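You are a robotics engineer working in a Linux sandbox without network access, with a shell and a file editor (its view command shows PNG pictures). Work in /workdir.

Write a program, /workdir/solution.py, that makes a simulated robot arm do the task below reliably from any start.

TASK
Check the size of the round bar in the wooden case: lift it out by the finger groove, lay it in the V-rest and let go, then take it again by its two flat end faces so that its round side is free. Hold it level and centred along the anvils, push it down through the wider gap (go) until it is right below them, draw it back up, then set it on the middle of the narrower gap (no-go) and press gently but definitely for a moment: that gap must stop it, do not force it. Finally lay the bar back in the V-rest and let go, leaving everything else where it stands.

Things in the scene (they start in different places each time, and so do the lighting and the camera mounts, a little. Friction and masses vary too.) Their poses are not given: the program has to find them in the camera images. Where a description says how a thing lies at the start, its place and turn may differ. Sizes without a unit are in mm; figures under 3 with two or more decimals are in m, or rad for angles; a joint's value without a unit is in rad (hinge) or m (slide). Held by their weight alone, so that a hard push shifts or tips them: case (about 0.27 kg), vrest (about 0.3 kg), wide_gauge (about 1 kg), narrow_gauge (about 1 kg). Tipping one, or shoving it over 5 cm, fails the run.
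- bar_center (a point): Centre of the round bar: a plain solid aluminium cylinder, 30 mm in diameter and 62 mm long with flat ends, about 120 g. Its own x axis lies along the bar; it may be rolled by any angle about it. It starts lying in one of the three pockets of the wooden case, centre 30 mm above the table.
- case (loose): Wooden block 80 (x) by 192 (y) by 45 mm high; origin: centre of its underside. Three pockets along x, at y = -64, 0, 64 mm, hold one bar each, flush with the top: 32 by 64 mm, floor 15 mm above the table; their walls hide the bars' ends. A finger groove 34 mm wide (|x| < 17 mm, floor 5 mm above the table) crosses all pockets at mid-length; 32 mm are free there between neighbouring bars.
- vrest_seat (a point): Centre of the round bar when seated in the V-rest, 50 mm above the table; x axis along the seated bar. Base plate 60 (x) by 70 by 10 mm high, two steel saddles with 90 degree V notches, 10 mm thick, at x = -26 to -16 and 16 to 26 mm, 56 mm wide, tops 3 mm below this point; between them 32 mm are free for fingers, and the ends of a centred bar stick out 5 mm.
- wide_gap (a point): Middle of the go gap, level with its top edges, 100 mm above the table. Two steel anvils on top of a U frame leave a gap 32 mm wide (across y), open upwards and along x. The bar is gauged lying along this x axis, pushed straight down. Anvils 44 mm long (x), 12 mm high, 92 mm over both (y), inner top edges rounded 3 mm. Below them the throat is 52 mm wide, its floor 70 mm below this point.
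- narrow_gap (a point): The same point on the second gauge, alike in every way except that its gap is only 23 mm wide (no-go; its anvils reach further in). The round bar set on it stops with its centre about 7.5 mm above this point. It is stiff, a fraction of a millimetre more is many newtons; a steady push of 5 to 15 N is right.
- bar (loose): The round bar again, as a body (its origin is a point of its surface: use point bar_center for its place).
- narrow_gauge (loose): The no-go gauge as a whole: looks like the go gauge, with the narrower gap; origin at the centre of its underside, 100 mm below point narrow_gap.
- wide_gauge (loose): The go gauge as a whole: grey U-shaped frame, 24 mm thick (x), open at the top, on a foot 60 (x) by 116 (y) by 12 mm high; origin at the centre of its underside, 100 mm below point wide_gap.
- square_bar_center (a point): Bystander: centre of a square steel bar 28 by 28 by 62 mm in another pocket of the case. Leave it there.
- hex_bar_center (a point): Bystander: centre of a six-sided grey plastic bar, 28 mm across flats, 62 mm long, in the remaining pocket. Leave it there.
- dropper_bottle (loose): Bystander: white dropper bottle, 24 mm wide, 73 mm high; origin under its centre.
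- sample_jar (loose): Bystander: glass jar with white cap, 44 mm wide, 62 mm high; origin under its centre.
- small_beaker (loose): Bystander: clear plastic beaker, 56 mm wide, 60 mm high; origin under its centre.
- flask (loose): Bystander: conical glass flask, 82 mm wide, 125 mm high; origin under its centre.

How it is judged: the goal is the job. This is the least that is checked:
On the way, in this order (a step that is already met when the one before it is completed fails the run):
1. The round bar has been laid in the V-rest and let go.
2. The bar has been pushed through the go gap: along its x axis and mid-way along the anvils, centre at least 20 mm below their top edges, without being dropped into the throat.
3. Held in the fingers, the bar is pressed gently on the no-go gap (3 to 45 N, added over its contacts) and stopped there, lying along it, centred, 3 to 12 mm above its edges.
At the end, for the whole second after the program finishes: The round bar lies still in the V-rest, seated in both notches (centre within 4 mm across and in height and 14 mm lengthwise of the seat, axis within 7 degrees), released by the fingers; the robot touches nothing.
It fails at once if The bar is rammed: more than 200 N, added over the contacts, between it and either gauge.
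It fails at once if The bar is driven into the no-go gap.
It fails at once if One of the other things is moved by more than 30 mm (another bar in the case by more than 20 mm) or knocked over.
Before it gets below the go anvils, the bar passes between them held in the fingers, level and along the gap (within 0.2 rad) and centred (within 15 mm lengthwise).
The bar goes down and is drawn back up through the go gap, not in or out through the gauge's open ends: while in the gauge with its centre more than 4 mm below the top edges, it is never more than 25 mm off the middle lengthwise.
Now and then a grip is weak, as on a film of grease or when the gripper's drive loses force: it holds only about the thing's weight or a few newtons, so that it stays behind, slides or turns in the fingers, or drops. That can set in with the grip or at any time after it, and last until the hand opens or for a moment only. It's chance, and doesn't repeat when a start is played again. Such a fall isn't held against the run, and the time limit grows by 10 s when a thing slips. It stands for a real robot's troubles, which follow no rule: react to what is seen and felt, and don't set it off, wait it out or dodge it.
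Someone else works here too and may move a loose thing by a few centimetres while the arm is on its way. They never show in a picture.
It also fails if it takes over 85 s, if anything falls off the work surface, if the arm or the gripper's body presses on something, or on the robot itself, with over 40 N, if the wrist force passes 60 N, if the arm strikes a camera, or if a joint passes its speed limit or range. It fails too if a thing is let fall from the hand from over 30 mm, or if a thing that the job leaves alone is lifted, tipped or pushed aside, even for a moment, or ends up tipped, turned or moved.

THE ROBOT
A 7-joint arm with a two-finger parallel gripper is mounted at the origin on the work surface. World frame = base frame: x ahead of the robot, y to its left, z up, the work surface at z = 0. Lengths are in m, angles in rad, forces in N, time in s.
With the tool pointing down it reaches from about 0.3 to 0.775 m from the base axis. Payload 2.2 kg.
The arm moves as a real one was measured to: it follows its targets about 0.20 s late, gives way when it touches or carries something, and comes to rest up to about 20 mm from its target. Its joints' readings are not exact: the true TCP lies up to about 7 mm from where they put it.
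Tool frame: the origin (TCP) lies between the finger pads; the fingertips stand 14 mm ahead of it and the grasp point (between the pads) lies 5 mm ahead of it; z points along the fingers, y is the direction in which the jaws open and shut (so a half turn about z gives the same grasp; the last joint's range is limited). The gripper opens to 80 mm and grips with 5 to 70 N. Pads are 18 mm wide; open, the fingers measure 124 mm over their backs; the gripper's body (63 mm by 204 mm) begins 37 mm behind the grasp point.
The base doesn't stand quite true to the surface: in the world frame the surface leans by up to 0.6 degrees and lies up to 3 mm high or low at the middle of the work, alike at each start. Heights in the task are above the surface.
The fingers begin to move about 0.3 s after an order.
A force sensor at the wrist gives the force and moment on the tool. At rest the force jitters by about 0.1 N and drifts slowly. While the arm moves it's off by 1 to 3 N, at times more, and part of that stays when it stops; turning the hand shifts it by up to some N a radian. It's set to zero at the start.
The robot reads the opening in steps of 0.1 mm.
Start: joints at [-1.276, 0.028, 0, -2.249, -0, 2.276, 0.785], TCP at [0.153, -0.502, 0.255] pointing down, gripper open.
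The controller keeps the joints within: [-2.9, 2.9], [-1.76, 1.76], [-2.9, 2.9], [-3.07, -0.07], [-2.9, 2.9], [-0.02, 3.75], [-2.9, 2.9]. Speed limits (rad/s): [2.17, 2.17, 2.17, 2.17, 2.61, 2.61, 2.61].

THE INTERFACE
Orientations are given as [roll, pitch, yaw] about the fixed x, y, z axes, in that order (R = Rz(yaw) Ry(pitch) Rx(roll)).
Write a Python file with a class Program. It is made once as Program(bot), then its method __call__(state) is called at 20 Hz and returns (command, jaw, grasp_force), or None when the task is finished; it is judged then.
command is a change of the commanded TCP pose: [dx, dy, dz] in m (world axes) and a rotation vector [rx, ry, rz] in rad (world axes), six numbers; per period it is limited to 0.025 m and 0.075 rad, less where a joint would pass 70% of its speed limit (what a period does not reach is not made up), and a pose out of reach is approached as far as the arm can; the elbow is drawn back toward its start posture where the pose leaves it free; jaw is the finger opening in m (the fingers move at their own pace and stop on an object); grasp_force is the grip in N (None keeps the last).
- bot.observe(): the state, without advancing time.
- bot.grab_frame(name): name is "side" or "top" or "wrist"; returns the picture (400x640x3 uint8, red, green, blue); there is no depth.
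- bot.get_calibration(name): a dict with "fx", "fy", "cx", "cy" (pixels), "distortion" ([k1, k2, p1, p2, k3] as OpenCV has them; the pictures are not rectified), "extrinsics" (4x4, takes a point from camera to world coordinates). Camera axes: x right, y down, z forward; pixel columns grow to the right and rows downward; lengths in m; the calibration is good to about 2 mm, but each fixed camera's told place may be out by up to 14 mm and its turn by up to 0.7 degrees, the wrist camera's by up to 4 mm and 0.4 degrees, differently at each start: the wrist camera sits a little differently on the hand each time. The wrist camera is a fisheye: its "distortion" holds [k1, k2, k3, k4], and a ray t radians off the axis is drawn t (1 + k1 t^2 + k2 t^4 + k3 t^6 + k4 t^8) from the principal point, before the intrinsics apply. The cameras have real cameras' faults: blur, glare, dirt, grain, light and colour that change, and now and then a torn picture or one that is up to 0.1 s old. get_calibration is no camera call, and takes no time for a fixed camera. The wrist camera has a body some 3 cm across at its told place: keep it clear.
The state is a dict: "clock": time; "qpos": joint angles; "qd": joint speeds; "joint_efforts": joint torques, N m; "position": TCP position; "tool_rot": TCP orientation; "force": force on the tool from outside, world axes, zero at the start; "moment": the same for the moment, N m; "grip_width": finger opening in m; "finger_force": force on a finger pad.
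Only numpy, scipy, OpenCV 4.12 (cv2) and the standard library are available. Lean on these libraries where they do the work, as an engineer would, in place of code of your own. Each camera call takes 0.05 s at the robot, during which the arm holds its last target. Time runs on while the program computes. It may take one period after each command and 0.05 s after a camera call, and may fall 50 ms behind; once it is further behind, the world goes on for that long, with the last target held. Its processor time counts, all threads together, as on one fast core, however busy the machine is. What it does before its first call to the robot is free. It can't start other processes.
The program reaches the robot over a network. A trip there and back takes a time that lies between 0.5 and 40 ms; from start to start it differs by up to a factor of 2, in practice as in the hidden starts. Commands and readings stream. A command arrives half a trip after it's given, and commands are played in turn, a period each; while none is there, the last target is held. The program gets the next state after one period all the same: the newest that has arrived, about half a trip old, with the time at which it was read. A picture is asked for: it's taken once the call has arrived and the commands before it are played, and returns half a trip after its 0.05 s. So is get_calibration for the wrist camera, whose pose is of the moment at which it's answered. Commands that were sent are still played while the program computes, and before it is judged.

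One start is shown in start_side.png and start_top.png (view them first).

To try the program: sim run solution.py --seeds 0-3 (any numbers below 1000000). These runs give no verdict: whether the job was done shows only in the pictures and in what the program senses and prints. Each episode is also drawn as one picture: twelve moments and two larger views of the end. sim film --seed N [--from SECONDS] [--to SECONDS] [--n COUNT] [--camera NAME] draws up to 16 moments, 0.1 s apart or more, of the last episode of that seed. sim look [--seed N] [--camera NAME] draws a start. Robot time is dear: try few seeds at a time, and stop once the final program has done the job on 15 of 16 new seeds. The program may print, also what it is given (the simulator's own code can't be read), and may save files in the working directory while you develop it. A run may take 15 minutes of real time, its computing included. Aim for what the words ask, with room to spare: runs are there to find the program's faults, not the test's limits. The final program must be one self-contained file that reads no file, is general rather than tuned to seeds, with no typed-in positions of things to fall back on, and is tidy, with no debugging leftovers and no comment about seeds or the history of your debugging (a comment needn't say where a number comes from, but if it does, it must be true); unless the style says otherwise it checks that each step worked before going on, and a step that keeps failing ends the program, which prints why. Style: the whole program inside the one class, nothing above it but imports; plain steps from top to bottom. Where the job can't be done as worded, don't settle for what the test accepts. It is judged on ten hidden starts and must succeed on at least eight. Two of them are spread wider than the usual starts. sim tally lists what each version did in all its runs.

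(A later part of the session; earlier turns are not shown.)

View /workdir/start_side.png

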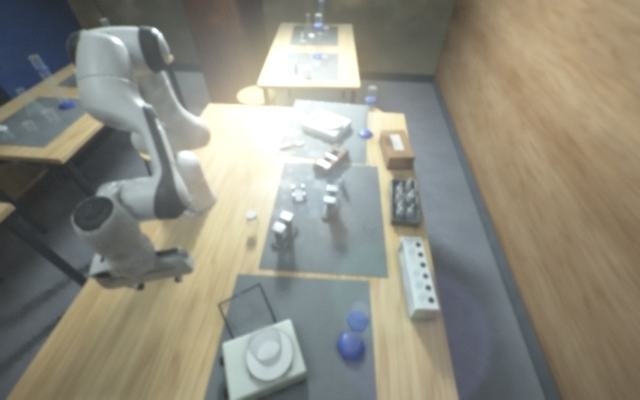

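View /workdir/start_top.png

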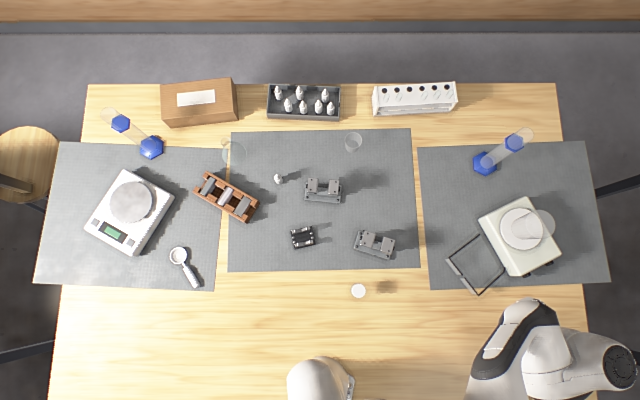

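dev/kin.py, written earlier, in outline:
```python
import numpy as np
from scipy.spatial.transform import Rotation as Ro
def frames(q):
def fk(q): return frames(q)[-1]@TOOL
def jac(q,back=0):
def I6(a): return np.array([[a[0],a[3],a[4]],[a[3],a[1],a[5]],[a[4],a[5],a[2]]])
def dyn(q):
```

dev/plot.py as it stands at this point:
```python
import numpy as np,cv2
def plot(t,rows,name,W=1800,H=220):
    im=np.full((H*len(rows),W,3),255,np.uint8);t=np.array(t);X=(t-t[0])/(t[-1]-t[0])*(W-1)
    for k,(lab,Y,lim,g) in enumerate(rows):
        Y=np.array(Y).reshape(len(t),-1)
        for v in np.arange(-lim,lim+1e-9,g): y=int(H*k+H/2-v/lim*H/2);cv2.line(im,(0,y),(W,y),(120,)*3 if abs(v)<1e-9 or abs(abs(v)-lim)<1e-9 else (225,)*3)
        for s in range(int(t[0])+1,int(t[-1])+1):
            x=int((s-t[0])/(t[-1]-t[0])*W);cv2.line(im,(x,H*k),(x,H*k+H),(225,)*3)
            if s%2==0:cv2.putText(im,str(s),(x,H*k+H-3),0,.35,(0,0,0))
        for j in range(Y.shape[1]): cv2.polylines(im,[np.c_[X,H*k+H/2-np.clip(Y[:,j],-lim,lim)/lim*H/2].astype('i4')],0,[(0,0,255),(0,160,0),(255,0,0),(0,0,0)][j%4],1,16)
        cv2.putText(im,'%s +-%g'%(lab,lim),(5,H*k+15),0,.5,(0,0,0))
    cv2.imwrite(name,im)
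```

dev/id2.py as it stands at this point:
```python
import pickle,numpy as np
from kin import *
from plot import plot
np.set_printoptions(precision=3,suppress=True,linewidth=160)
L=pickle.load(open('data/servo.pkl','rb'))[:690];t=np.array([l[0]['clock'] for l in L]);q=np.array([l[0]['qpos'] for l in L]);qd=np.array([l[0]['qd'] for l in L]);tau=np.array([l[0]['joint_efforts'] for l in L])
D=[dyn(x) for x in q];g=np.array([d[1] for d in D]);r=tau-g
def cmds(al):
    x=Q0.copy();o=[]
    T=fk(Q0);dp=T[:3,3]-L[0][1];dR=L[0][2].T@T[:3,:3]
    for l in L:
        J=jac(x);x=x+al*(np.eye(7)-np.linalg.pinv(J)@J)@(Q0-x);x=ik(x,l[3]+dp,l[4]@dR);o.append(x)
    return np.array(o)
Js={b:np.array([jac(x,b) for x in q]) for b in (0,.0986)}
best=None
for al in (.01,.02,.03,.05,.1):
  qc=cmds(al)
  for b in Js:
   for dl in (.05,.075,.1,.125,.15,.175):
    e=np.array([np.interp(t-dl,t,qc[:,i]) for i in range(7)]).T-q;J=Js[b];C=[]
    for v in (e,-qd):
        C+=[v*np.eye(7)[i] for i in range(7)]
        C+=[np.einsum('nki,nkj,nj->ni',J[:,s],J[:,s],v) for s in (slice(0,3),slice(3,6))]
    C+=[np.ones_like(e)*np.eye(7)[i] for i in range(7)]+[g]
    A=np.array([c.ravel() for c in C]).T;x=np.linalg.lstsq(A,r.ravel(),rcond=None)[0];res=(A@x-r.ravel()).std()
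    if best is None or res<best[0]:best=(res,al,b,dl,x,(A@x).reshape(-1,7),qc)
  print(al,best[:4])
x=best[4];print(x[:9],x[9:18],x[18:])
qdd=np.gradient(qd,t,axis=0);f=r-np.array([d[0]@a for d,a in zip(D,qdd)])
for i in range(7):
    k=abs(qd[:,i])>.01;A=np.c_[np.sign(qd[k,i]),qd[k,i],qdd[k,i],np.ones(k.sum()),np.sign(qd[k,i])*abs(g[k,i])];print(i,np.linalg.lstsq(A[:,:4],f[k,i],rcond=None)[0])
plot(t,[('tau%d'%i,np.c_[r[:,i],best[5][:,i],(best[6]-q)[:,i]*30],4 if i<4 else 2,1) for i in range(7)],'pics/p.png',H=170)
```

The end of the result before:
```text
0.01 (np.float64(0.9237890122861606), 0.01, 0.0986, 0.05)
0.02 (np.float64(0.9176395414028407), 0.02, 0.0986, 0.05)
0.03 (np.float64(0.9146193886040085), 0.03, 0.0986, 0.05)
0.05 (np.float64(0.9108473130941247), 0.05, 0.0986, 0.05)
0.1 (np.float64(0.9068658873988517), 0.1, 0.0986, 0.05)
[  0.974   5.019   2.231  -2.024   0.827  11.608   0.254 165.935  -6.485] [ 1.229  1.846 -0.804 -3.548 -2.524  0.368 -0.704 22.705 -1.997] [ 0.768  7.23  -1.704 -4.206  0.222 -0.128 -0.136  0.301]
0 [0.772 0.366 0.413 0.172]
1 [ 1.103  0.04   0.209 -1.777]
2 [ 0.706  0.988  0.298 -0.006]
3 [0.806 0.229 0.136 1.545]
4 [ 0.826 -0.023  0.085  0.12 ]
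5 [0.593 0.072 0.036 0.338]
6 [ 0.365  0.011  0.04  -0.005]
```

```bash
cd /workdir; cat >> dev/id2.py <<'E'
qc=best[6]
for i in range(7):
    s=slice(60,690)
    A=np.array([np.roll(qc[:,i],k)-q[:,i] for k in range(0,8)]+[-qd[:,i],np.ones(len(t)),g[:,i]]).T[s]
    x=np.linalg.lstsq(A,r[s,i],rcond=None)[0];print(i,x,x[:8].sum(),(A@x-r[s,i]).std())
E
python3 dev/id2.py | tail -7
```

View /workdir/pics/p.png

```text
0 [ -98.403  291.833 -266.185  242.989 -411.308  703.576 -773.066  315.009    4.125    2.806    0.   ] 4.4452762659898895 1.2319944993068266
1 [  94.889 -160.587   78.313   61.876  -41.699  -96.436  141.973  -65.26     4.911    3.24     0.165] 13.068617777104095 1.1332913174857704
2 [-269.871  575.309 -420.85   412.623 -527.71   695.629 -795.917  334.867   -3.116   -2.448   -0.105] 4.080388511956642 1.984438771860067
3 [ -92.746  258.239 -220.63    32.954   30.027  107.232 -206.261  101.737   -1.486    0.931    0.026] 10.552646456855811 0.7600789308957417
4 [  6.966   9.382 -34.227  33.591  -1.133 -60.08   75.181 -29.419  -3.936   1.786  -3.109] 0.26091694069691584 0.5174997161354334
5 [ 10.57  -21.922   9.752   4.352  17.242 -39.25   40.45   -3.33   -2.616  33.751 -14.55 ] 17.863069254913448 0.25318166629595357
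6 [-1.554  4.737 -3.31  -2.272  5.936 -7.857  0.588  2.621 -0.868  0.012 77.34 ] -1.1124866587021636 0.24644068465764124
```

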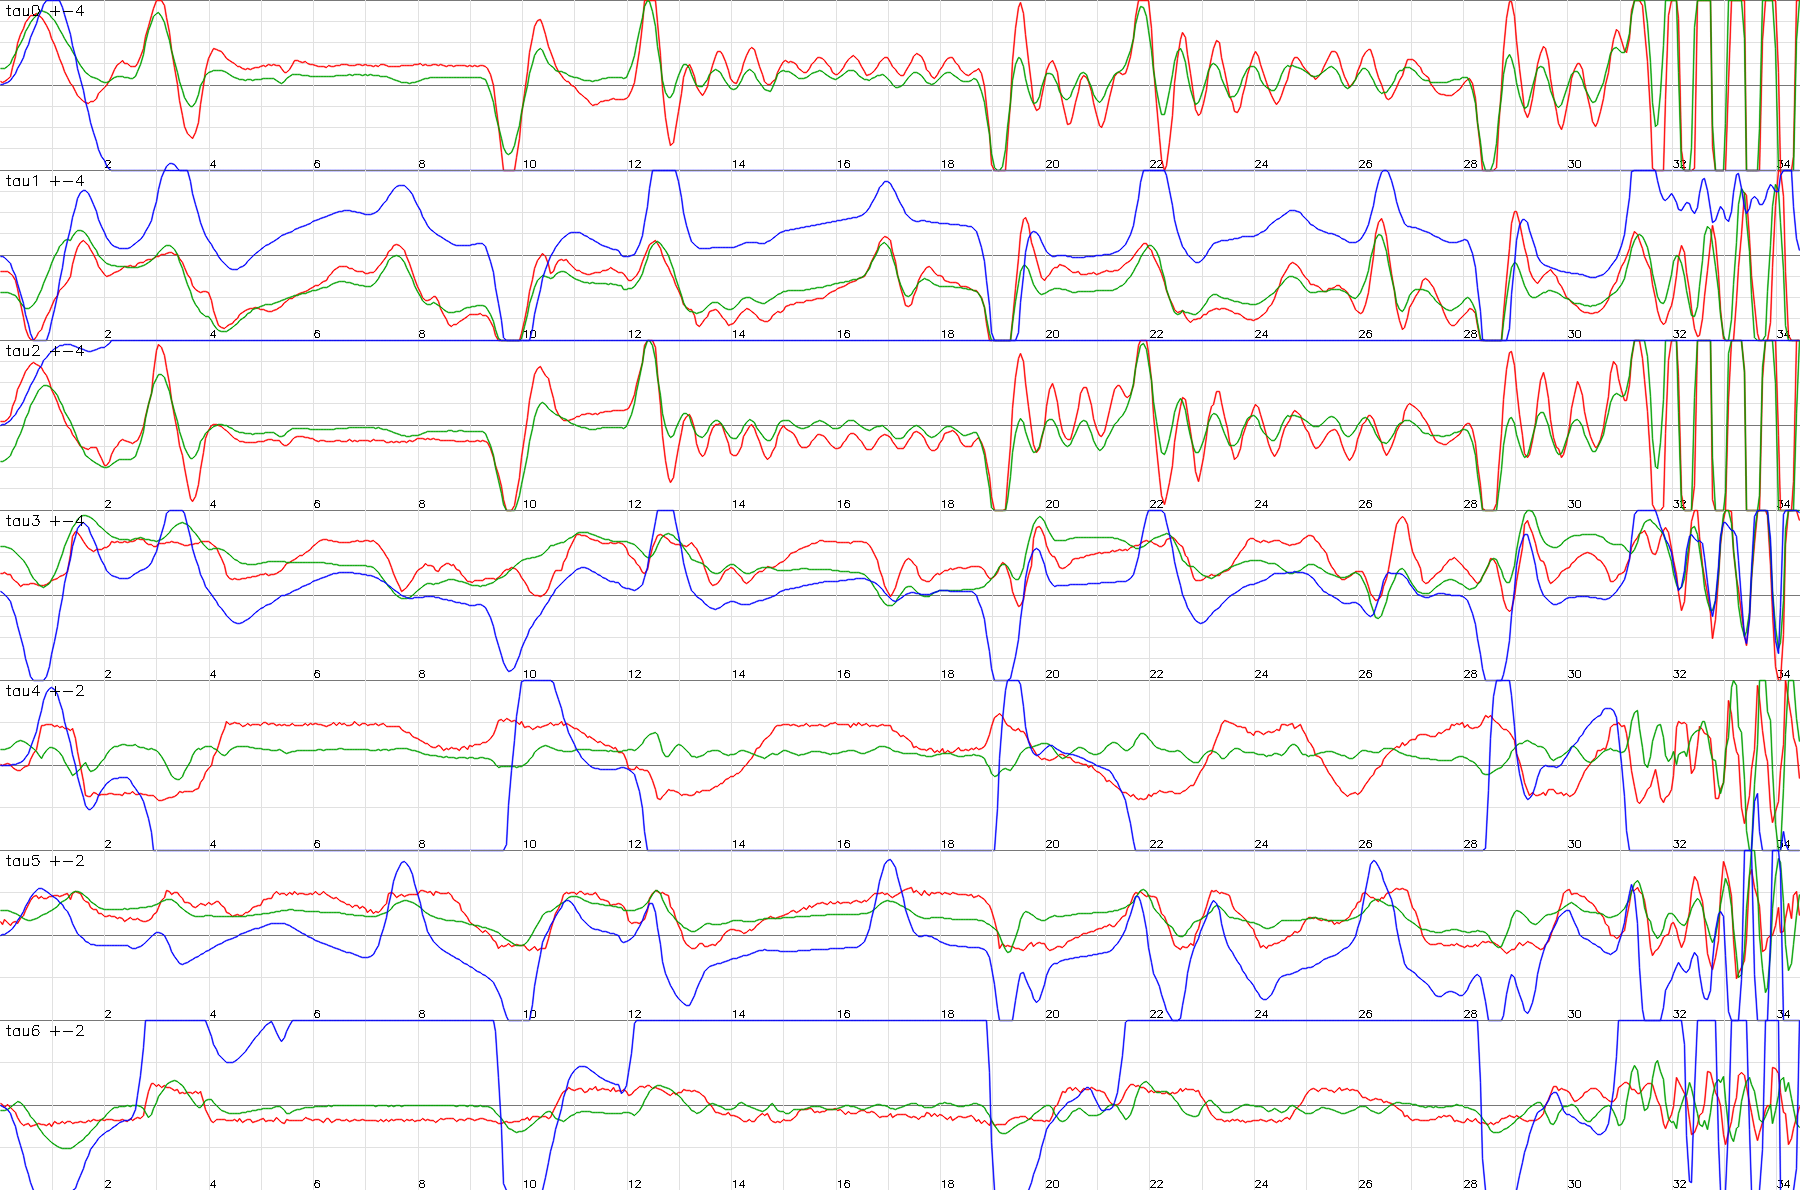

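```bash
cd /workdir; python3 - <<'E'
s=open('dev/id2.py').read()
s=s.replace("@(Q0-x)","@((Q0-x)*np.array([0,0,1,0,W5,0,0]))").replace("for al in (.01,.02,.03,.05,.1):","for al,W5 in [(a,w) for a in (.03,.04,.05,.06,.08,.1) for w in (0,1)]:").replace("print(al,best","print(al,W5,best").replace("(.05,.075,.1,","(.025,.05,.075,.1,")
open('dev/id2.py','w').write(s)
E
python3 dev/id2.py
```

```text
0.03 0 (np.float64(0.7865394725439427), 0.03, 0.0986, 0.05)
0.03 1 (np.float64(0.7813095645992343), 0.03, 0.0986, 0.05)
0.04 0 (np.float64(0.7429670249094574), 0.04, 0, 0.05)
0.04 1 (np.float64(0.7429670249094574), 0.04, 0, 0.05)
0.05 0 (np.float64(0.7429670249094574), 0.04, 0, 0.05)
0.05 1 (np.float64(0.7429670249094574), 0.04, 0, 0.05)
0.06 0 (np.float64(0.7429670249094574), 0.04, 0, 0.05)
0.06 1 (np.float64(0.7429670249094574), 0.04, 0, 0.05)
0.08 0 (np.float64(0.7429670249094574), 0.04, 0, 0.05)
0.08 1 (np.float64(0.7429670249094574), 0.04, 0, 0.05)
0.1 0 (np.float64(0.7429670249094574), 0.04, 0, 0.05)
0.1 1 (np.float64(0.7429670249094574), 0.04, 0, 0.05)
[ 24.074  24.33   35.011  -1.799  25.285  11.213   2.677 137.025  -2.101] [ 6.894  5.036  7.797 -1.767  1.926  0.516 -0.072 13.113 -0.869] [ 0.149  1.06  -0.08  -0.272  0.017  0.174 -0.065  0.064]
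0 [0.772 0.366 0.413 0.172]
1 [ 1.103  0.04   0.209 -1.777]
2 [ 0.706  0.988  0.298 -0.006]
3 [0.806 0.229 0.136 1.545]
4 [ 0.826 -0.023  0.085  0.12 ]
5 [0.593 0.072 0.036 0.338]
6 [ 0.365  0.011  0.04  -0.005]
0 [ -39.455  147.161 -105.732  182.885 -414.631  711.309 -775.068  323.893    5.187    0.078    0.   ] 30.361894118655528 1.0188857505962194
1 [ 106.205 -154.795   59.865   51.04   -30.8    -61.669   55.048   -9.512    2.663    0.698    0.072] 15.382573277028008 1.0815866012164825
2 [ -94.964  243.007 -224.738  526.59  -654.456  774.755 -840.286  303.148   15.819   -0.122    0.308] 33.05717785442039 1.1906979322590847
3 [ -93.968  258.378 -214.104   20.873   43.032   98.042 -199.296   98.164   -1.225    1.669   -0.009] 11.121997879685154 0.7502871561657766
4 [  2.715   2.681  -8.347  38.873 -31.694  29.387 -17.502  13.256   0.183  -0.145   0.414] 29.368585929536223 0.2837411657509929
5 [  9.05  -16.747   6.008   5.479  16.771 -38.392  38.278  -1.844  -2.307  24.16  -10.413] 18.602089377125687 0.2625156897890285
6 [  1.434  -2.016   2.809  -0.747   0.905   5.742 -10.453   8.285  -0.313  -0.036 120.817] 5.960285902506547 0.21757798184663565
```

```bash
cd /workdir; cat > dev/id3.py <<'E'
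exec(open('dev/id2.py').read().split('best=None')[0])
from scipy.ndimage import gaussian_filter1d as G
W5=0
hp=lambda a:a-G(a,6,axis=0)
best=None
for al in (.035,.04,.045,.05):
  qc=cmds(al)
  for b in Js:
   for dl in (.025,.05,.075,.1,.125,.15,.175):
    e=np.array([np.interp(t-dl,t,qc[:,i]) for i in range(7)]).T-q;J=Js[b];C=[]
    for v in (e,-qd):
        C+=[v*np.eye(7)[i] for i in range(7)]
        C+=[np.einsum('nki,nkj,nj->ni',J[:,s],J[:,s],v) for s in (slice(0,3),slice(3,6))]
    A=np.array([hp(c)[60:].ravel() for c in C]).T;y=hp(r)[60:].ravel();x=np.linalg.lstsq(A,y,rcond=None)[0];res=(A@x-y).std()
    if best is None or res<best[0]:best=(res,al,b,dl,x,np.einsum('k,kni->ni',x,np.array(C)),qc)
  print(al,best[:4])
x=best[4];print(x[:9],x[9:18],x[18:])
plot(t,[('tau%d'%i,np.c_[r[:,i],best[5][:,i],r[:,i]-best[5][:,i]],4 if i<4 else 2,1) for i in range(7)],'pics/p.png',H=170)
E
python3 dev/id3.py
```

View /workdir/pics/p.png

```text
0.035 (np.float64(0.36443126350768545), 0.035, 0.0986, 0.075)
0.04 (np.float64(0.36443126350768545), 0.035, 0.0986, 0.075)
0.045 (np.float64(0.36443126350768545), 0.035, 0.0986, 0.075)
0.05 (np.float64(0.36443126350768545), 0.035, 0.0986, 0.075)
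[ 22.623  23.034  38.081   3.812  11.659   6.923   2.737 196.939   3.782] [ 5.371  4.793  6.027  0.272  0.103  0.156  0.298 21.334 -0.095] []
```

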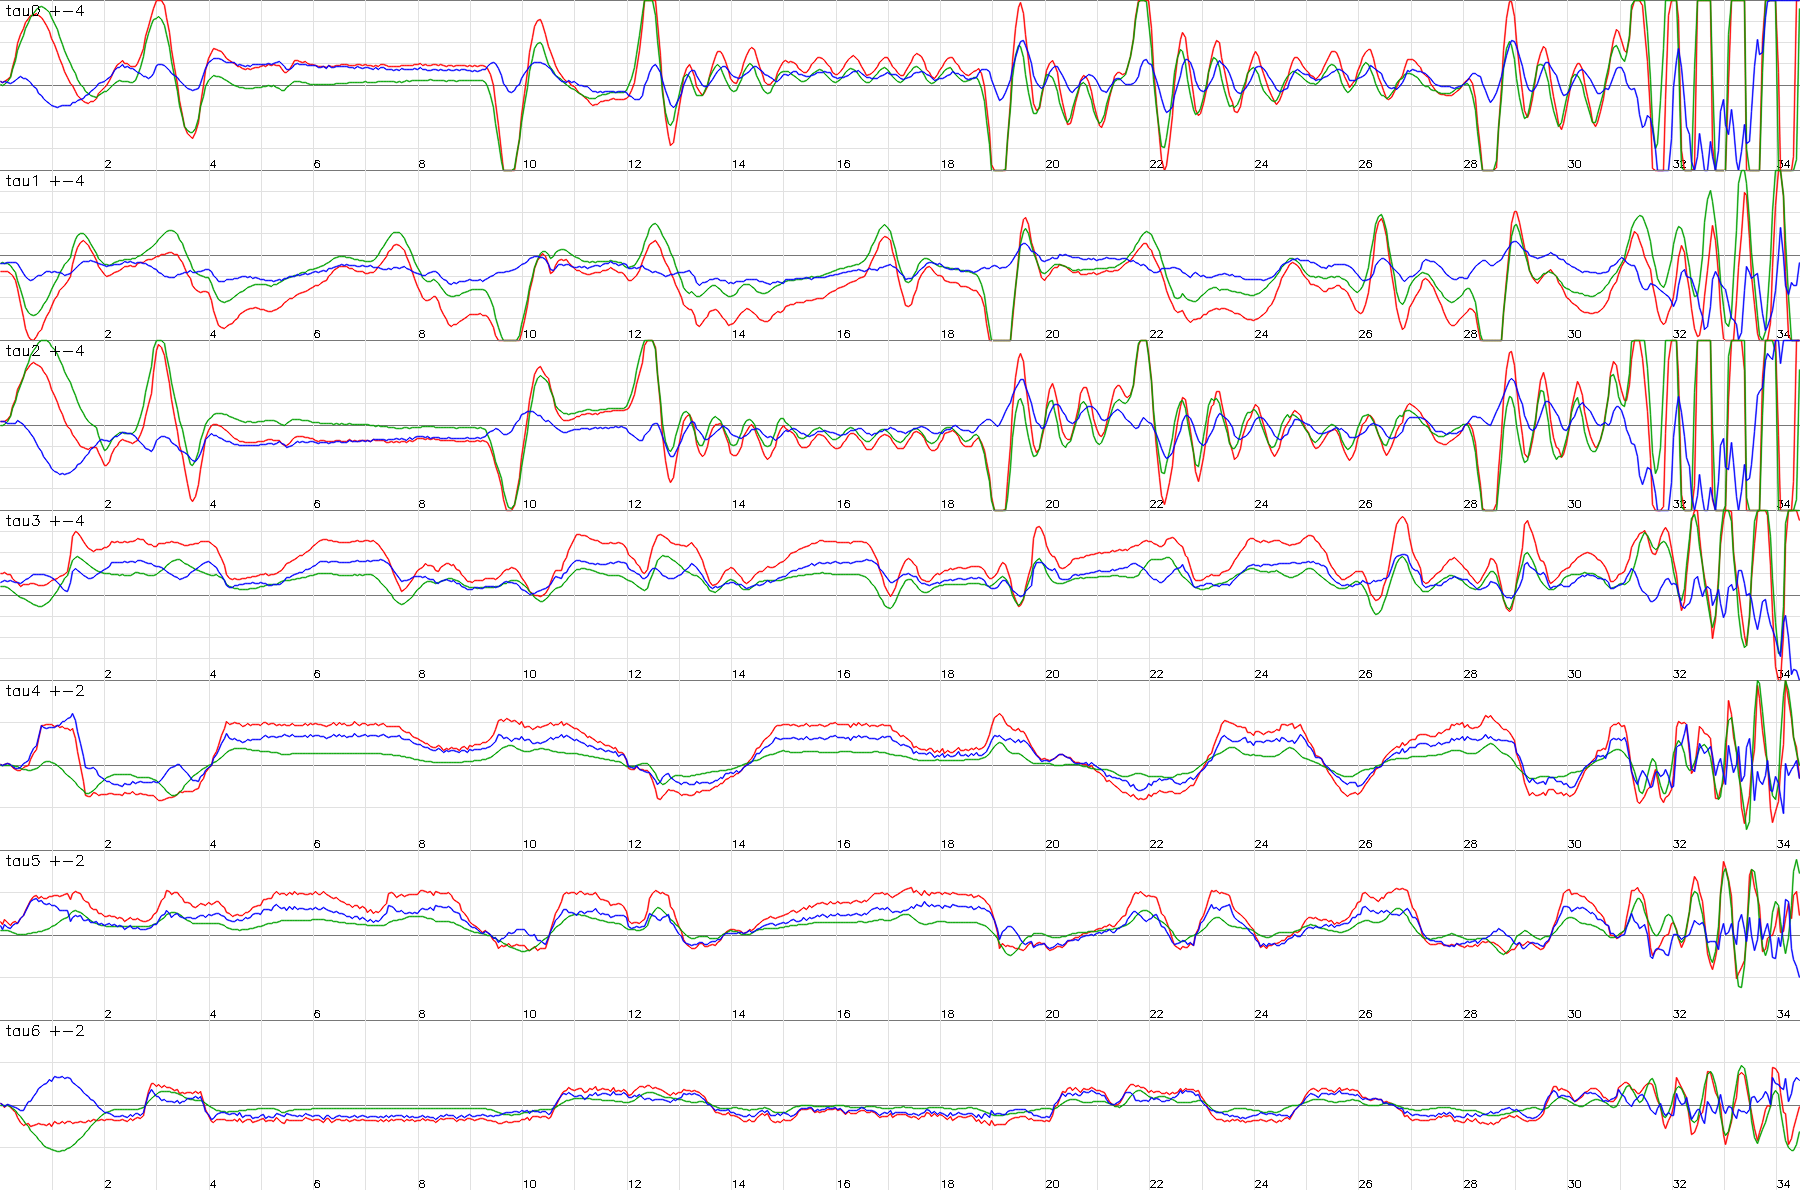

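```bash
cd /workdir; sed -i 's/\[:690\]/[:615]/' dev/id2.py; sed -i 's/(.035,.04,.045,.05)/(.03,.035,.04,.045,.05)/; s/(.025,.05,.075,.1,.125,.15,.175)/np.arange(.04,.13,.01)/; s/G(a,6/G(a,15/' dev/id3.py; python3 dev/id3.py
```

View /workdir/pics/p.png

```text
0.03 (np.float64(0.08991757220660652), 0.03, 0.0986, np.float64(0.12000000000000002))
0.035 (np.float64(0.08329292805683645), 0.035, 0.0986, np.float64(0.12000000000000002))
0.04 (np.float64(0.08329292805683645), 0.035, 0.0986, np.float64(0.12000000000000002))
0.045 (np.float64(0.08329292805683645), 0.035, 0.0986, np.float64(0.12000000000000002))
0.05 (np.float64(0.08329292805683645), 0.035, 0.0986, np.float64(0.12000000000000002))
[ 37.37   27.827  50.907  21.393  35.117  23.206   9.204 374.437  13.558] [ 5.742  6.863  6.835  5.171  3.809  2.477  1.279 35.927  1.063] []
```

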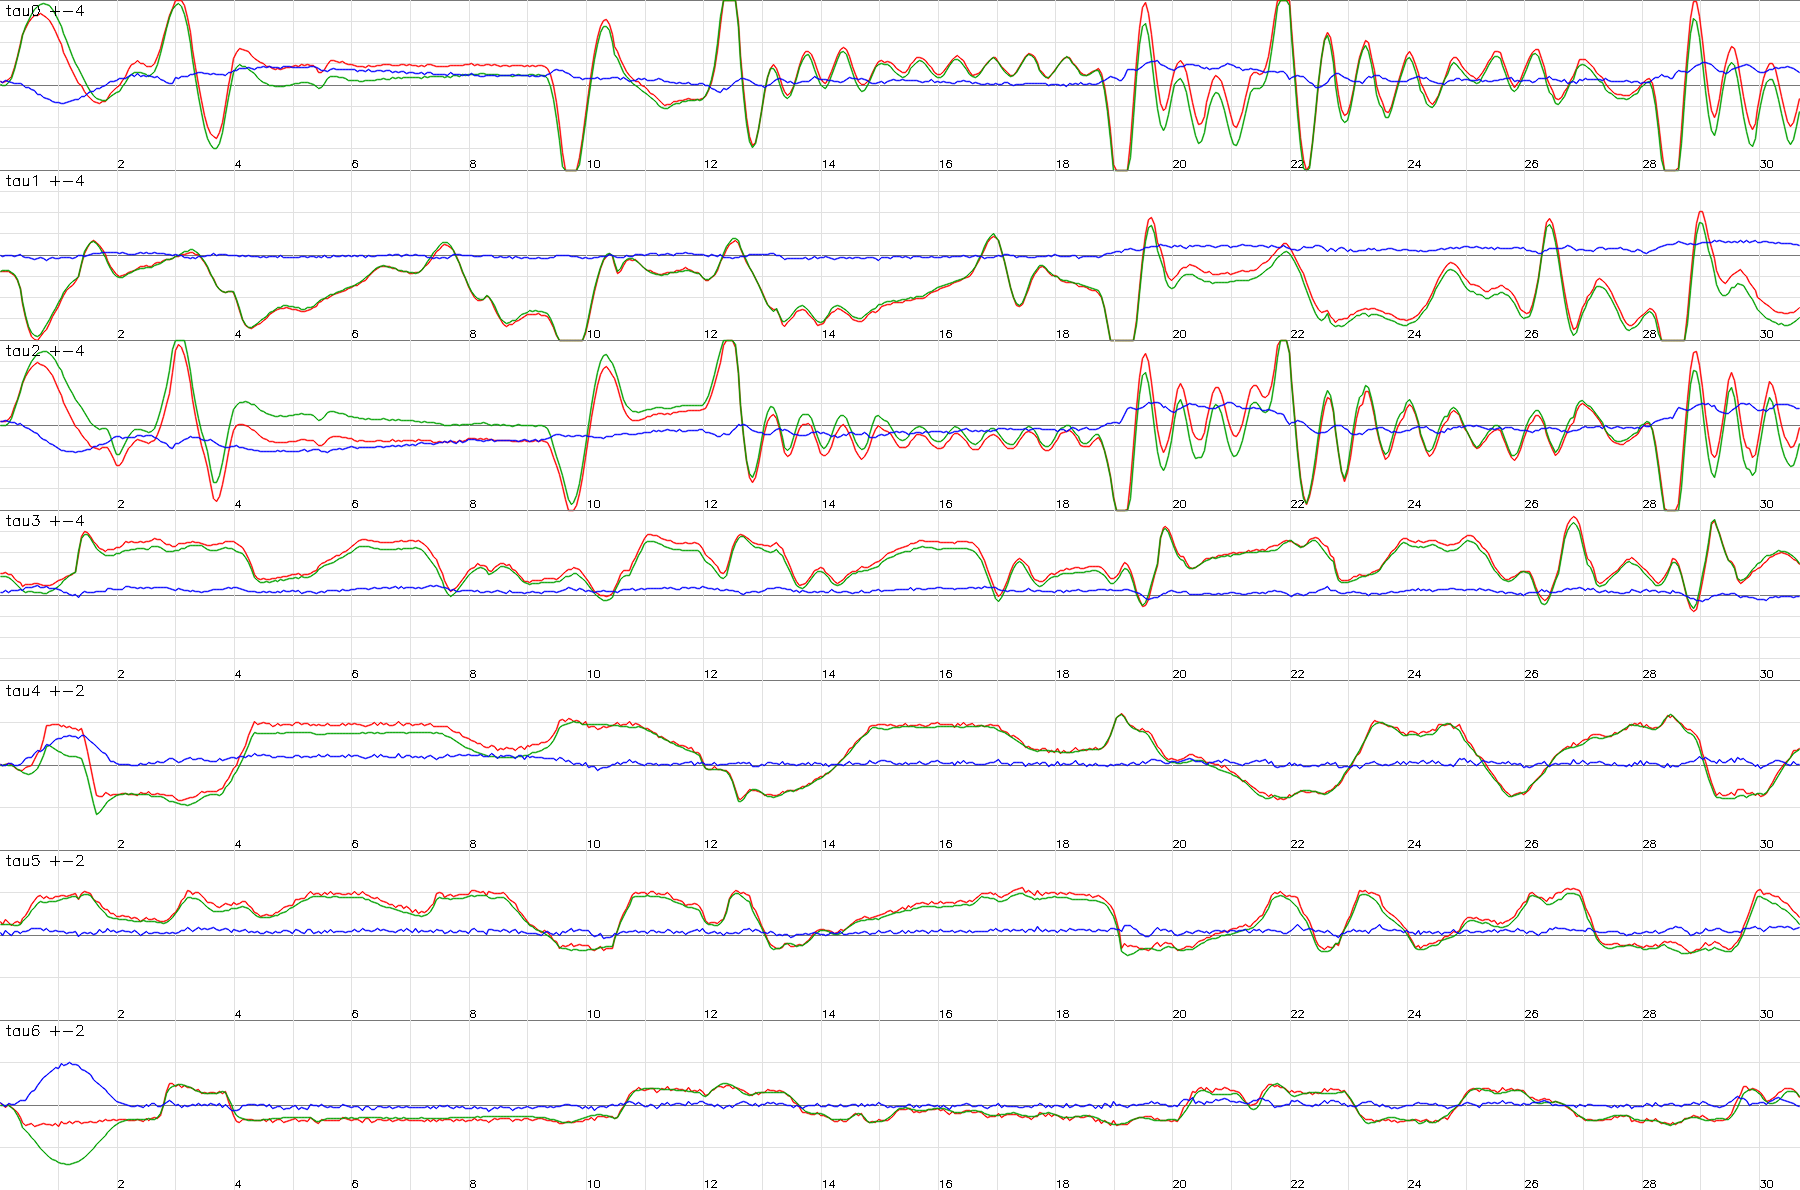

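```bash
cd /workdir; cat > dev/sur.py <<'E'
import numpy as np,sys
from kin import *
from plot import plot
Kq=np.array([40,30,50,25,35,25,10.]);Dq=np.array([4,6,5,5,3,2,1.]);Kx=np.array([400]*3+[15]*3);Dx=np.array([37]*3+[2]*3)
FR=np.array([.82,1.15,.72,.85,.82,.6,.36])
class Arm:
    def __init__(s,delay=.09,fs=1,extra=0):
        s.q=Q0.copy();s.v=np.zeros(7);s.qc=Q0.copy();T=fk(Q0);s.p=T[:3,3];s.R=T[:3,:3];s.ts=[-1,0];s.qs=[Q0,Q0];s.t=0;s.delay=delay;s.f=FR*fs;s.w=2.3+extra;s.lam=np.zeros(7)
    def step(s,c):
        s.p=s.p+c[:3];s.R=Ro.from_rotvec(c[3:]).as_matrix()@s.R
        J=jac(s.qc);x=s.qc+.037*(np.eye(7)-np.linalg.pinv(J)@J)[:,2]*-s.qc[2];s.qc=ik(x,s.p,s.R,2)
        s.ts=s.ts[-8:]+[s.t+.05];s.qs=s.qs[-8:]+[s.qc];Q=np.array(s.qs)
        M=dyn(s.q)[0]+np.diag([.3,.2,.25,.12,.08,.04,.04]);J=jac(s.q,.0986);K=np.diag(Kq)+J.T*Kx@J;D=np.diag(Dq+[.4,.1,.8,.2,0,0,0])+J.T*Dx@J;h=.01;A=np.linalg.inv(M+h*D);d=np.diag(A)*h
        for k in range(5):
            qc=np.array([np.interp(s.t-s.delay+.025,s.ts,Q[:,i]) for i in range(7)])
            v=A@(M@s.v+h*(K@(qc-s.q)-J[2]*s.w+s.lam))
            for it in range(6):
                for i in range(7):
                    n=min(max(s.lam[i]-v[i]/d[i],-s.f[i]),s.f[i]);v+=A[:,i]*h*(n-s.lam[i]);s.lam[i]=n
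            s.v=v;s.q=s.q+h*v;s.t+=h
def run(P,show=False,**kw):
    a=Arm(**kw);T=fk(Q0);p=T[:3,3];R=Ro.from_matrix(T[:3,:3]);cp=p;cR=R;hist=[(p,R)]*6;I=np.zeros(6);log=[];fr=np.zeros(7);out=[]
    seq=[([.5,.2,.22],0,2.6,1),([.503,.197,.12],.02,1.2,1),([.5,.2,.2],0,.8,0),([.45,0,.18],-.3,1.4,1),([.453,.003,.1],-.3,1.2,1),([.45,0,.18],-1.57,1.6,.5),([.65,-.1,.16],-1.57,1.5,1),([.652,-.098,.16],-1.55,.3,1),([.652,-.098,.08],-1.55,2.5,.5),([.652,-.098,.16],-1.55,1.2,0),([.45,-.3,.16],-1.3,1.6,1),([.448,-.302,.13],-1.3,.8,1),([.448,-.302,.1],-1.3,1.5,1)]
    for g,yaw,Tm,hold in seq:
        p0=p;R0=R;rv=(Ro.from_euler('xyz',[np.pi,0,yaw])*R0.inv()).as_rotvec();n=int(Tm*20)
        for i in range(1,n+1+int(hold*20)):
            u=min(i/n,1);u=u**3*(10-15*u+6*u*u);p=p0+(np.array(g)-p0)*u;R=Ro.from_rotvec(rv*u)*R0
            hist=hist[1:]+[(p,R)];T=fk(a.q);X=Ro.from_matrix(T[:3,:3])
            e=np.r_[hist[0][0]-T[:3,3],(hist[0][1]*X.inv()).as_rotvec()]
            v=np.r_[hist[-1][0]-hist[-2][0],(hist[-1][1]*hist[-2][1].inv()).as_rotvec()]*20
            J=jac(a.q);Jf=jac(a.q,.0986);K=np.diag(Kq)+Jf.T*Kx@Jf;Ji=np.linalg.pinv(J);N=np.eye(7)-Ji@J
            want=Ji@(v+P['ke']*e)+P['kn']*N@a.v
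            fr+=P['a']*(np.tanh(want/P['w'])-fr)
            slow=1/(1+(np.linalg.norm(v[:3])/P['vs'])**2+(np.linalg.norm(v[3:])/P['vs']/4)**2)
            I+=.05*P['ki']*slow*np.clip(e,-np.array([.003]*3+[.01]*3),[.003]*3+[.01]*3)
            U=I+J@np.linalg.solve(K,P['c']*FR*fr+Jf[2]*2.3)
            np_=p+U[:3];nR=Ro.from_rotvec(U[3:])*R;a.step(np.r_[np_-cp,(nR*cR.inv()).as_rotvec()]);cp=np_;cR=nR
            log.append((a.t,p,e,U,I.copy()))
            if hold and (i>n+12 or (np.linalg.norm(g[:2]-p0[:2])<.01 and i>n*.6)):out.append(e)
    out=np.array(out)
    if show:
        e=np.array([l[2] for l in log]);plot([l[0] for l in log],[('ref',[l[1]-[.5,0,.2] for l in log],.3,.1),('e',e[:,:3]*1e3,6,1),('er',e[:,3:],.03,.01),('u',[l[3][:3]*1e3 for l in log],20,5),('I',[l[4][:3]*1e3 for l in log],10,5)],'pics/p.png')
    return np.sqrt((out**2).mean(0))*1e3
if __name__=='__main__':
    np.set_printoptions(precision=2,suppress=True)
    B=dict(ke=4,kn=1,a=.5,w=.006,vs=.05,ki=1.5,c=.85)
    print(run(B,True))
    for k,vs in dict(ke=[2,8],kn=[0,2],a=[.25,1],w=[.002,.015],vs=[.02,.15],ki=[.5,3],c=[0,.6,1]).items():
        for v in vs: print(k,v,run({**B,k:v}),run({**B,k:v},extra=1.2,delay=.11,fs=.9))
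E
OMP_NUM_THREADS=1 python3 dev/sur.py
```

View /workdir/pics/p.png

```text
[1.14 0.68 0.93 1.59 2.89 3.68]
ke 2 [1.18 0.82 0.99 1.84 3.04 4.17] [1.12 0.75 1.16 1.6  2.79 4.29]
ke 8 [1.07 0.63 0.94 1.36 2.87 3.7 ] [0.88 0.68 1.17 1.28 2.65 4.11]
kn 0 [1.2  0.7  0.93 1.53 2.87 4.08] [1.01 0.82 1.17 1.42 2.58 4.29]
kn 2 [1.12 0.7  0.94 1.98 3.04 3.71] [0.99 0.69 1.14 1.56 2.76 4.45]
a 0.25 [1.33 0.81 1.07 1.62 2.74 3.9 ] [1.23 0.86 1.34 1.34 2.62 4.06]
a 1 [1.03 0.61 0.94 1.64 2.84 3.75] [0.89 0.61 1.09 1.16 2.63 4.39]
w 0.002 [1.1  0.66 0.9  1.38 2.54 3.67] [0.92 0.71 1.12 1.1  2.55 4.16]
w 0.015 [1.26 0.72 1.04 2.17 3.78 3.76] [1.1  0.74 1.2  1.77 3.   3.7 ]
vs 0.02 [1.17 0.69 0.98 1.62 3.23 3.68] [0.99 0.68 1.12 1.18 2.7  4.4 ]
vs 0.15 [1.09 0.68 0.91 1.55 2.83 3.75] [1.   0.63 1.21 1.19 2.74 4.37]
ki 0.5 [1.   0.67 0.93 1.3  2.94 3.67] [0.93 0.68 1.16 1.12 2.58 4.28]
ki 3 [1.13 0.69 1.01 1.8  2.92 3.76] [0.98 0.79 1.29 1.51 2.93 4.67]
c 0 [ 3.39  1.33  3.42  5.21 10.07  5.34] [3.29 1.15 3.85 4.73 8.38 8.43]
c 0.6 [1.44 0.84 1.4  2.91 3.86 3.7 ] [1.45 0.82 1.65 2.27 3.35 5.4 ]
c 1 [0.75 0.62 1.01 1.17 2.77 3.52] [0.59 0.64 1.12 1.32 2.95 3.65]
```

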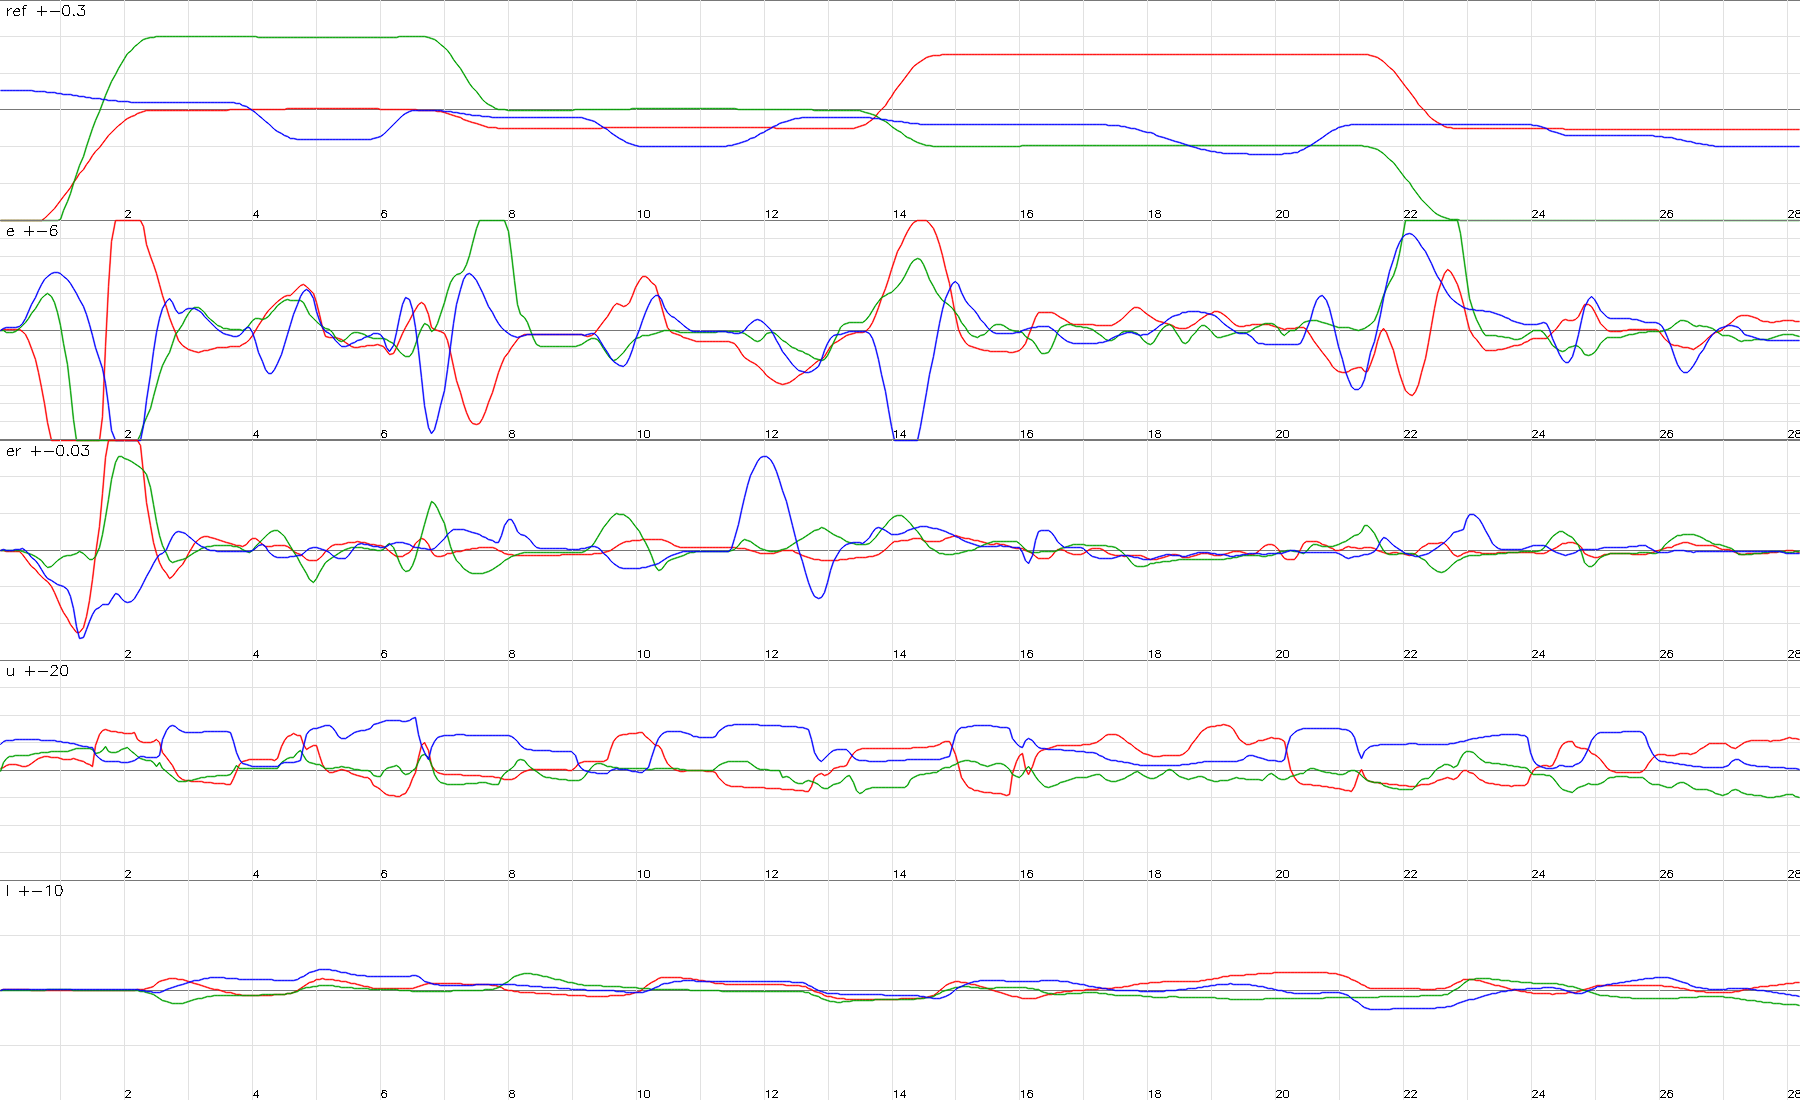

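```bash
cd /workdir; cat > dev/glob1.py <<'E'
import numpy as np,cv2,pickle,time
def rect(x0,x1,y0,y1,z): return [(x0,y0,z,x1,y0,z),(x0,y1,z,x1,y1,z),(x0,y0,z,x0,y1,z),(x1,y0,z,x1,y1,z)]
def mirror(E): 
    E=np.array(E,float);return np.vstack([E*([a,b,1]*2) for a in (1,-1) for b in (1,-1)])*1e-3
def gauge(g): return mirror([(22,g/2+2,100,22,46,100),(0,46,100,22,46,100),(0,g/2+1,100,22,g/2+1,100),(30,0,12,30,58,12),(0,58,12,30,58,12)])
M=dict(case=mirror([(40,0,45,40,96,45),(17,96,45,40,96,45),(17,16,45,17,48,45),(17,80,45,17,96,45),(32,0,45,32,16,45),(32,48,45,32,80,45)]+[(0,y,45,32,y,45) for y in (15,49,79)]),
 vrest=mirror([(30,0,10,30,35,10),(0,35,10,30,35,10),(16,0,40,16,28,40),(26,0,40,26,28,40),(16,28,40,26,28,40)]),wide=gauge(32),narrow=gauge(23))
def search(im,c,models):
    r=.002;X,Y=np.meshgrid(np.arange(.15,.9,r),np.arange(-.58,.58,r),indexing='ij');E=c['extrinsics'];maps={}
    lg=np.log(cv2.GaussianBlur(im.astype('f4'),(0,0),.6)+25)
    def field(z):
        if z not in maps:
            Q=(np.stack([X,Y,X*0+z],-1)-E[:3,3])@E[:3,:3]
            o=cv2.remap(lg,(Q[...,0]/Q[...,2]*c['fx']+c['cx']).astype('f4'),(Q[...,1]/Q[...,2]*c['fy']+c['cy']).astype('f4'),cv2.INTER_LINEAR,borderMode=cv2.BORDER_REPLICATE)
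            gx=cv2.Sobel(o,-1,0,1);gy=cv2.Sobel(o,-1,1,0);S=lambda a:cv2.transform(a,np.ones((1,3)))
            m=S(gx*gx+gy*gy);d=m+6*np.median(m[::4,::4])+.5*cv2.GaussianBlur(m,(0,0),2)+1e-4
            maps[z]=(S(gx*gx-gy*gy)/d,S(2*gx*gy)/d)
        return maps[z]
    out={};b=55;H,W=X.shape
    for name,Ed in models.items():
        best=np.full((H-2*b,W-2*b),-9,'f4');by=best.copy()
        for yaw in np.arange(-np.pi/2,np.pi/2,.07):
            R=np.array([[np.cos(yaw),-np.sin(yaw)],[np.sin(yaw),np.cos(yaw)]]);acc=np.zeros_like(best);n=0;F={z:field(z)[0]*np.float32(np.cos(2*yaw))+field(z)[1]*np.float32(np.sin(2*yaw)) for z in set(Ed[:,2])}
            for e in Ed:
                k=max(1,round(np.linalg.norm(e[3:]-e[:3])/.008))
                for u in (np.arange(k)+.5)/k:
                    i,j=np.round(R@(e[:2]+(e[3:5]-e[:2])*u)/r).astype(int)+b;v=F[e[2]][i:i+H-2*b,j:j+W-2*b];n+=1
                    if e[0]==e[3]:acc+=v
                    else:acc-=v
            acc/=n;k=acc>best;best[k]=acc[k];by[k]=yaw
        o=[]
        for _ in range(3):
            i,j=np.unravel_index(best.argmax(),best.shape);o.append((best[i,j],X[i+b,j+b],Y[i+b,j+b],by[i,j]));cv2.circle(best,(int(j),int(i)),35,-9,-1)
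        out[name]=np.array(o)
    return out
if __name__=='__main__':
  np.set_printoptions(precision=2,suppress=True,linewidth=200);cv2.setNumThreads(1)
  for s in range(24):
    fr=pickle.load(open(f'data/s{s}.pkl','rb'));t=time.process_time();o=search((fr[0][1].astype('f4')+fr[1][1])/2,fr[0][2],M)
    print(s,'%.2f'%(time.process_time()-t),*[f'{k[0]} {v[0]} {v[1] if k[0] in "wn" else ""} {v[1+(k[0] in "wn"),0]:.2f} |' for k,v in o.items()])
E
OMP_NUM_THREADS=1 python3 dev/glob1.py
```

```text
0 0.83 c [ 0.44  0.59  0.2  -0.17]  0.23 | v [ 0.44  0.45  0.02 -0.17]  0.40 | w [ 0.51  0.55 -0.1   0.11] [ 0.35  0.59 -0.29  0.39] 0.30 | n [ 0.43  0.59 -0.28  0.39] [ 0.41  0.55 -0.1   0.11] 0.33 |
1 0.78 c [0.58 0.46 0.22 0.25]  0.19 | v [ 0.41  0.49 -0.08 -0.1 ]  0.38 | w [0.46 0.46 0.18 0.25] [ 0.37  0.63 -0.02  0.18] 0.36 | n [0.45 0.46 0.21 0.25] [ 0.41  0.63 -0.02  0.18] 0.29 |
2 0.76 c [ 0.48  0.61  0.29 -0.1 ]  0.24 | v [0.43 0.45 0.01 0.18]  0.40 | w [ 0.45  0.64 -0.12  0.04] [ 0.39  0.61  0.31 -0.1 ] 0.34 | n [ 0.41  0.58 -0.38  0.32] [ 0.36  0.61  0.3  -0.1 ] 0.32 |
3 0.72 c [ 0.44  0.44  0.24 -0.24]  0.21 | v [ 0.49  0.51 -0.12  0.18]  0.42 | w [ 0.37  0.44 -0.25 -0.17] [ 0.37  0.69 -0.13 -0.03] 0.36 | n [ 0.43  0.69 -0.13 -0.03] [ 0.33  0.43  0.23 -0.17] 0.27 |
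4 0.70 c [ 0.55  0.5   0.33 -0.52]  0.26 | v [ 0.41  0.53  0.06 -0.24]  0.41 | w [ 0.43  0.49 -0.35  0.11] [ 0.37  0.58 -0.08 -0.03] 0.36 | n [ 0.42  0.58 -0.08 -0.03] [ 0.34  0.49 -0.35  0.11] 0.32 |
5 0.71 c [0.54 0.41 0.21 0.18]  0.21 | v [ 0.5   0.44 -0.03  0.18]  0.42 | w [ 0.34  0.46 -0.02 -1.43] [0.33 0.41 0.2  0.25] 0.30 | n [ 0.4   0.51 -0.33 -0.24] [0.37 0.41 0.2  0.25] 0.26 |
6 0.71 c [ 0.48  0.56  0.25 -0.52]  0.20 | v [ 0.5   0.46  0.03 -0.24]  0.44 | w [ 0.35  0.51 -0.26 -0.31] [0.34 0.71 0.06 0.04] 0.33 | n [0.41 0.71 0.06 0.04] [ 0.31  0.54  0.24 -0.52] 0.27 |
7 0.72 c [ 0.51  0.44  0.24 -0.31]  0.22 | v [ 0.46  0.49 -0.08  0.25]  0.41 | w [ 0.41  0.72 -0.03  0.04] [ 0.39  0.54 -0.39 -0.31] 0.34 | n [ 0.44  0.72 -0.03  0.04] [ 0.34  0.42  0.23 -0.31] 0.32 |
8 0.74 c [0.46 0.44 0.29 0.18]  0.21 | v [ 0.46  0.47 -0.11  0.11]  0.37 | w [ 0.38  0.69 -0.09 -0.24] [ 0.38  0.52 -0.27 -0.31] 0.31 | n [ 0.4   0.69 -0.09 -0.24] [0.33 0.43 0.28 0.25] 0.28 |
9 0.73 c [0.47 0.59 0.35 0.25]  0.21 | v [0.41 0.56 0.02 0.18]  0.34 | w [0.34 0.58 0.36 0.25] [ 0.29  0.51 -0.28  0.32] 0.27 | n [ 0.35  0.51 -0.28  0.32] [0.3  0.59 0.34 0.32] 0.24 |
10 0.72 c [0.54 0.48 0.28 0.25]  0.23 | v [ 0.43  0.54 -0.01 -0.31]  0.40 | w [ 0.41  0.67 -0.02 -0.17] [0.38 0.48 0.24 0.25] 0.34 | n [ 0.42  0.52 -0.38 -0.17] [0.37 0.48 0.27 0.25] 0.31 |
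11 0.74 c [ 0.41  0.44  0.32 -0.52]  0.21 | v [ 0.46  0.4  -0.05  0.04]  0.36 | w [ 0.38  0.48 -0.37 -0.03] [0.33 0.55 0.04 0.25] 0.32 | n [0.36 0.55 0.04 0.25] [ 0.32  0.45  0.3  -0.59] 0.30 |
12 0.66 c [ 0.53  0.59  0.21 -0.1 ]  0.21 | v [ 0.45  0.47 -0.02  0.32]  0.41 | w [ 0.46  0.68 -0.14  0.32] [ 0.4   0.55 -0.26  0.32] 0.40 | n [ 0.48  0.55 -0.26  0.32] [ 0.41  0.58  0.2  -0.1 ] 0.36 |
13 0.66 c [0.48 0.49 0.32 0.04]  0.23 | v [ 0.46  0.57 -0.11  0.25]  0.37 | w [ 0.47  0.45 -0.25  0.39] [ 0.35  0.71 -0.05 -0.38] 0.32 | n [ 0.41  0.71 -0.05 -0.38] [ 0.37  0.45 -0.25  0.39] 0.34 |
14 0.68 c [0.55 0.52 0.32 0.39]  0.21 | v [0.42 0.44 0.08 0.11]  0.39 | w [ 0.42  0.45 -0.37 -0.38] [ 0.42  0.59 -0.08  0.32] 0.36 | n [ 0.44  0.45 -0.37 -0.38] [0.37 0.52 0.31 0.39] 0.32 |
15 0.73 c [ 0.54  0.61  0.32 -0.45]  0.23 | v [ 0.46  0.52  0.01 -0.24]  0.38 | w [ 0.4   0.59 -0.27  0.32] [0.37 0.64 0.01 0.25] 0.32 | n [0.46 0.64 0.01 0.25] [ 0.33  0.6  -0.27  0.32] 0.26 |
16 0.74 c [0.54 0.6  0.25 0.11]  0.25 | v [ 0.41  0.61  0.22 -1.5 ]  0.39 | w [ 0.36  0.46 -0.41 -0.1 ] [0.33 0.6  0.21 0.11] 0.28 | n [ 0.46  0.46 -0.4  -0.1 ] [0.33 0.59 0.24 0.18] 0.24 |
17 0.74 c [ 0.55  0.53  0.32 -0.03]  0.27 | v [ 0.46  0.42 -0.07  0.11]  0.42 | w [ 0.48  0.58 -0.32 -0.03] [ 0.38  0.61 -0.15  0.25] 0.31 | n [ 0.46  0.61 -0.15  0.25] [ 0.36  0.58 -0.32 -0.03] 0.32 |
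18 0.85 c [ 0.54  0.38  0.21 -0.1 ]  0.24 | v [ 0.5   0.45 -0.09  0.11]  0.41 | w [ 0.41  0.37  0.23 -0.1 ] [ 0.39  0.48 -0.22  0.11] 0.33 | n [ 0.43  0.37  0.2  -0.1 ] [ 0.37  0.68 -0.   -0.31] 0.31 |
19 0.84 c [ 0.53  0.51  0.34 -0.45]  0.21 | v [ 0.46  0.52  0.13 -0.03]  0.41 | w [ 0.47  0.57 -0.2  -0.31] [ 0.33  0.53  0.34 -0.45] 0.30 | n [ 0.34  0.57 -0.2  -0.31] [0.33 0.63 0.15 0.04] 0.31 |
20 0.75 c [0.57 0.53 0.31 0.11]  0.27 | v [ 0.46  0.47  0.07 -0.38]  0.40 | w [ 0.46  0.59 -0.28  0.11] [ 0.42  0.67 -0.    0.11] 0.38 | n [0.49 0.67 0.   0.11] [0.4  0.52 0.3  0.11] 0.39 |
21 0.68 c [ 0.52  0.65  0.35 -0.59]  0.27 | v [ 0.46  0.52 -0.14  0.39]  0.40 | w [ 0.43  0.68 -0.05 -0.03] [ 0.35  0.43 -0.21  0.18] 0.34 | n [ 0.46  0.43 -0.21  0.18] [ 0.34  0.68 -0.05 -0.03] 0.31 |
22 0.76 c [0.51 0.53 0.3  0.46]  0.23 | v [ 0.37  0.55  0.27 -1.08]  0.35 | w [ 0.5   0.57 -0.32 -0.24] [ 0.48  0.66  0.04 -0.1 ] 0.37 | n [ 0.51  0.66  0.04 -0.1 ] [ 0.39  0.57 -0.32 -0.24] 0.32 |
23 0.75 c [ 0.54  0.51  0.25 -0.1 ]  0.26 | v [ 0.48  0.53 -0.13  0.18]  0.45 | w [ 0.42  0.46 -0.32  0.11] [ 0.41  0.7  -0.09 -0.38] 0.32 | n [ 0.43  0.7  -0.08 -0.38] [ 0.36  0.46 -0.32  0.11] 0.34 |
```

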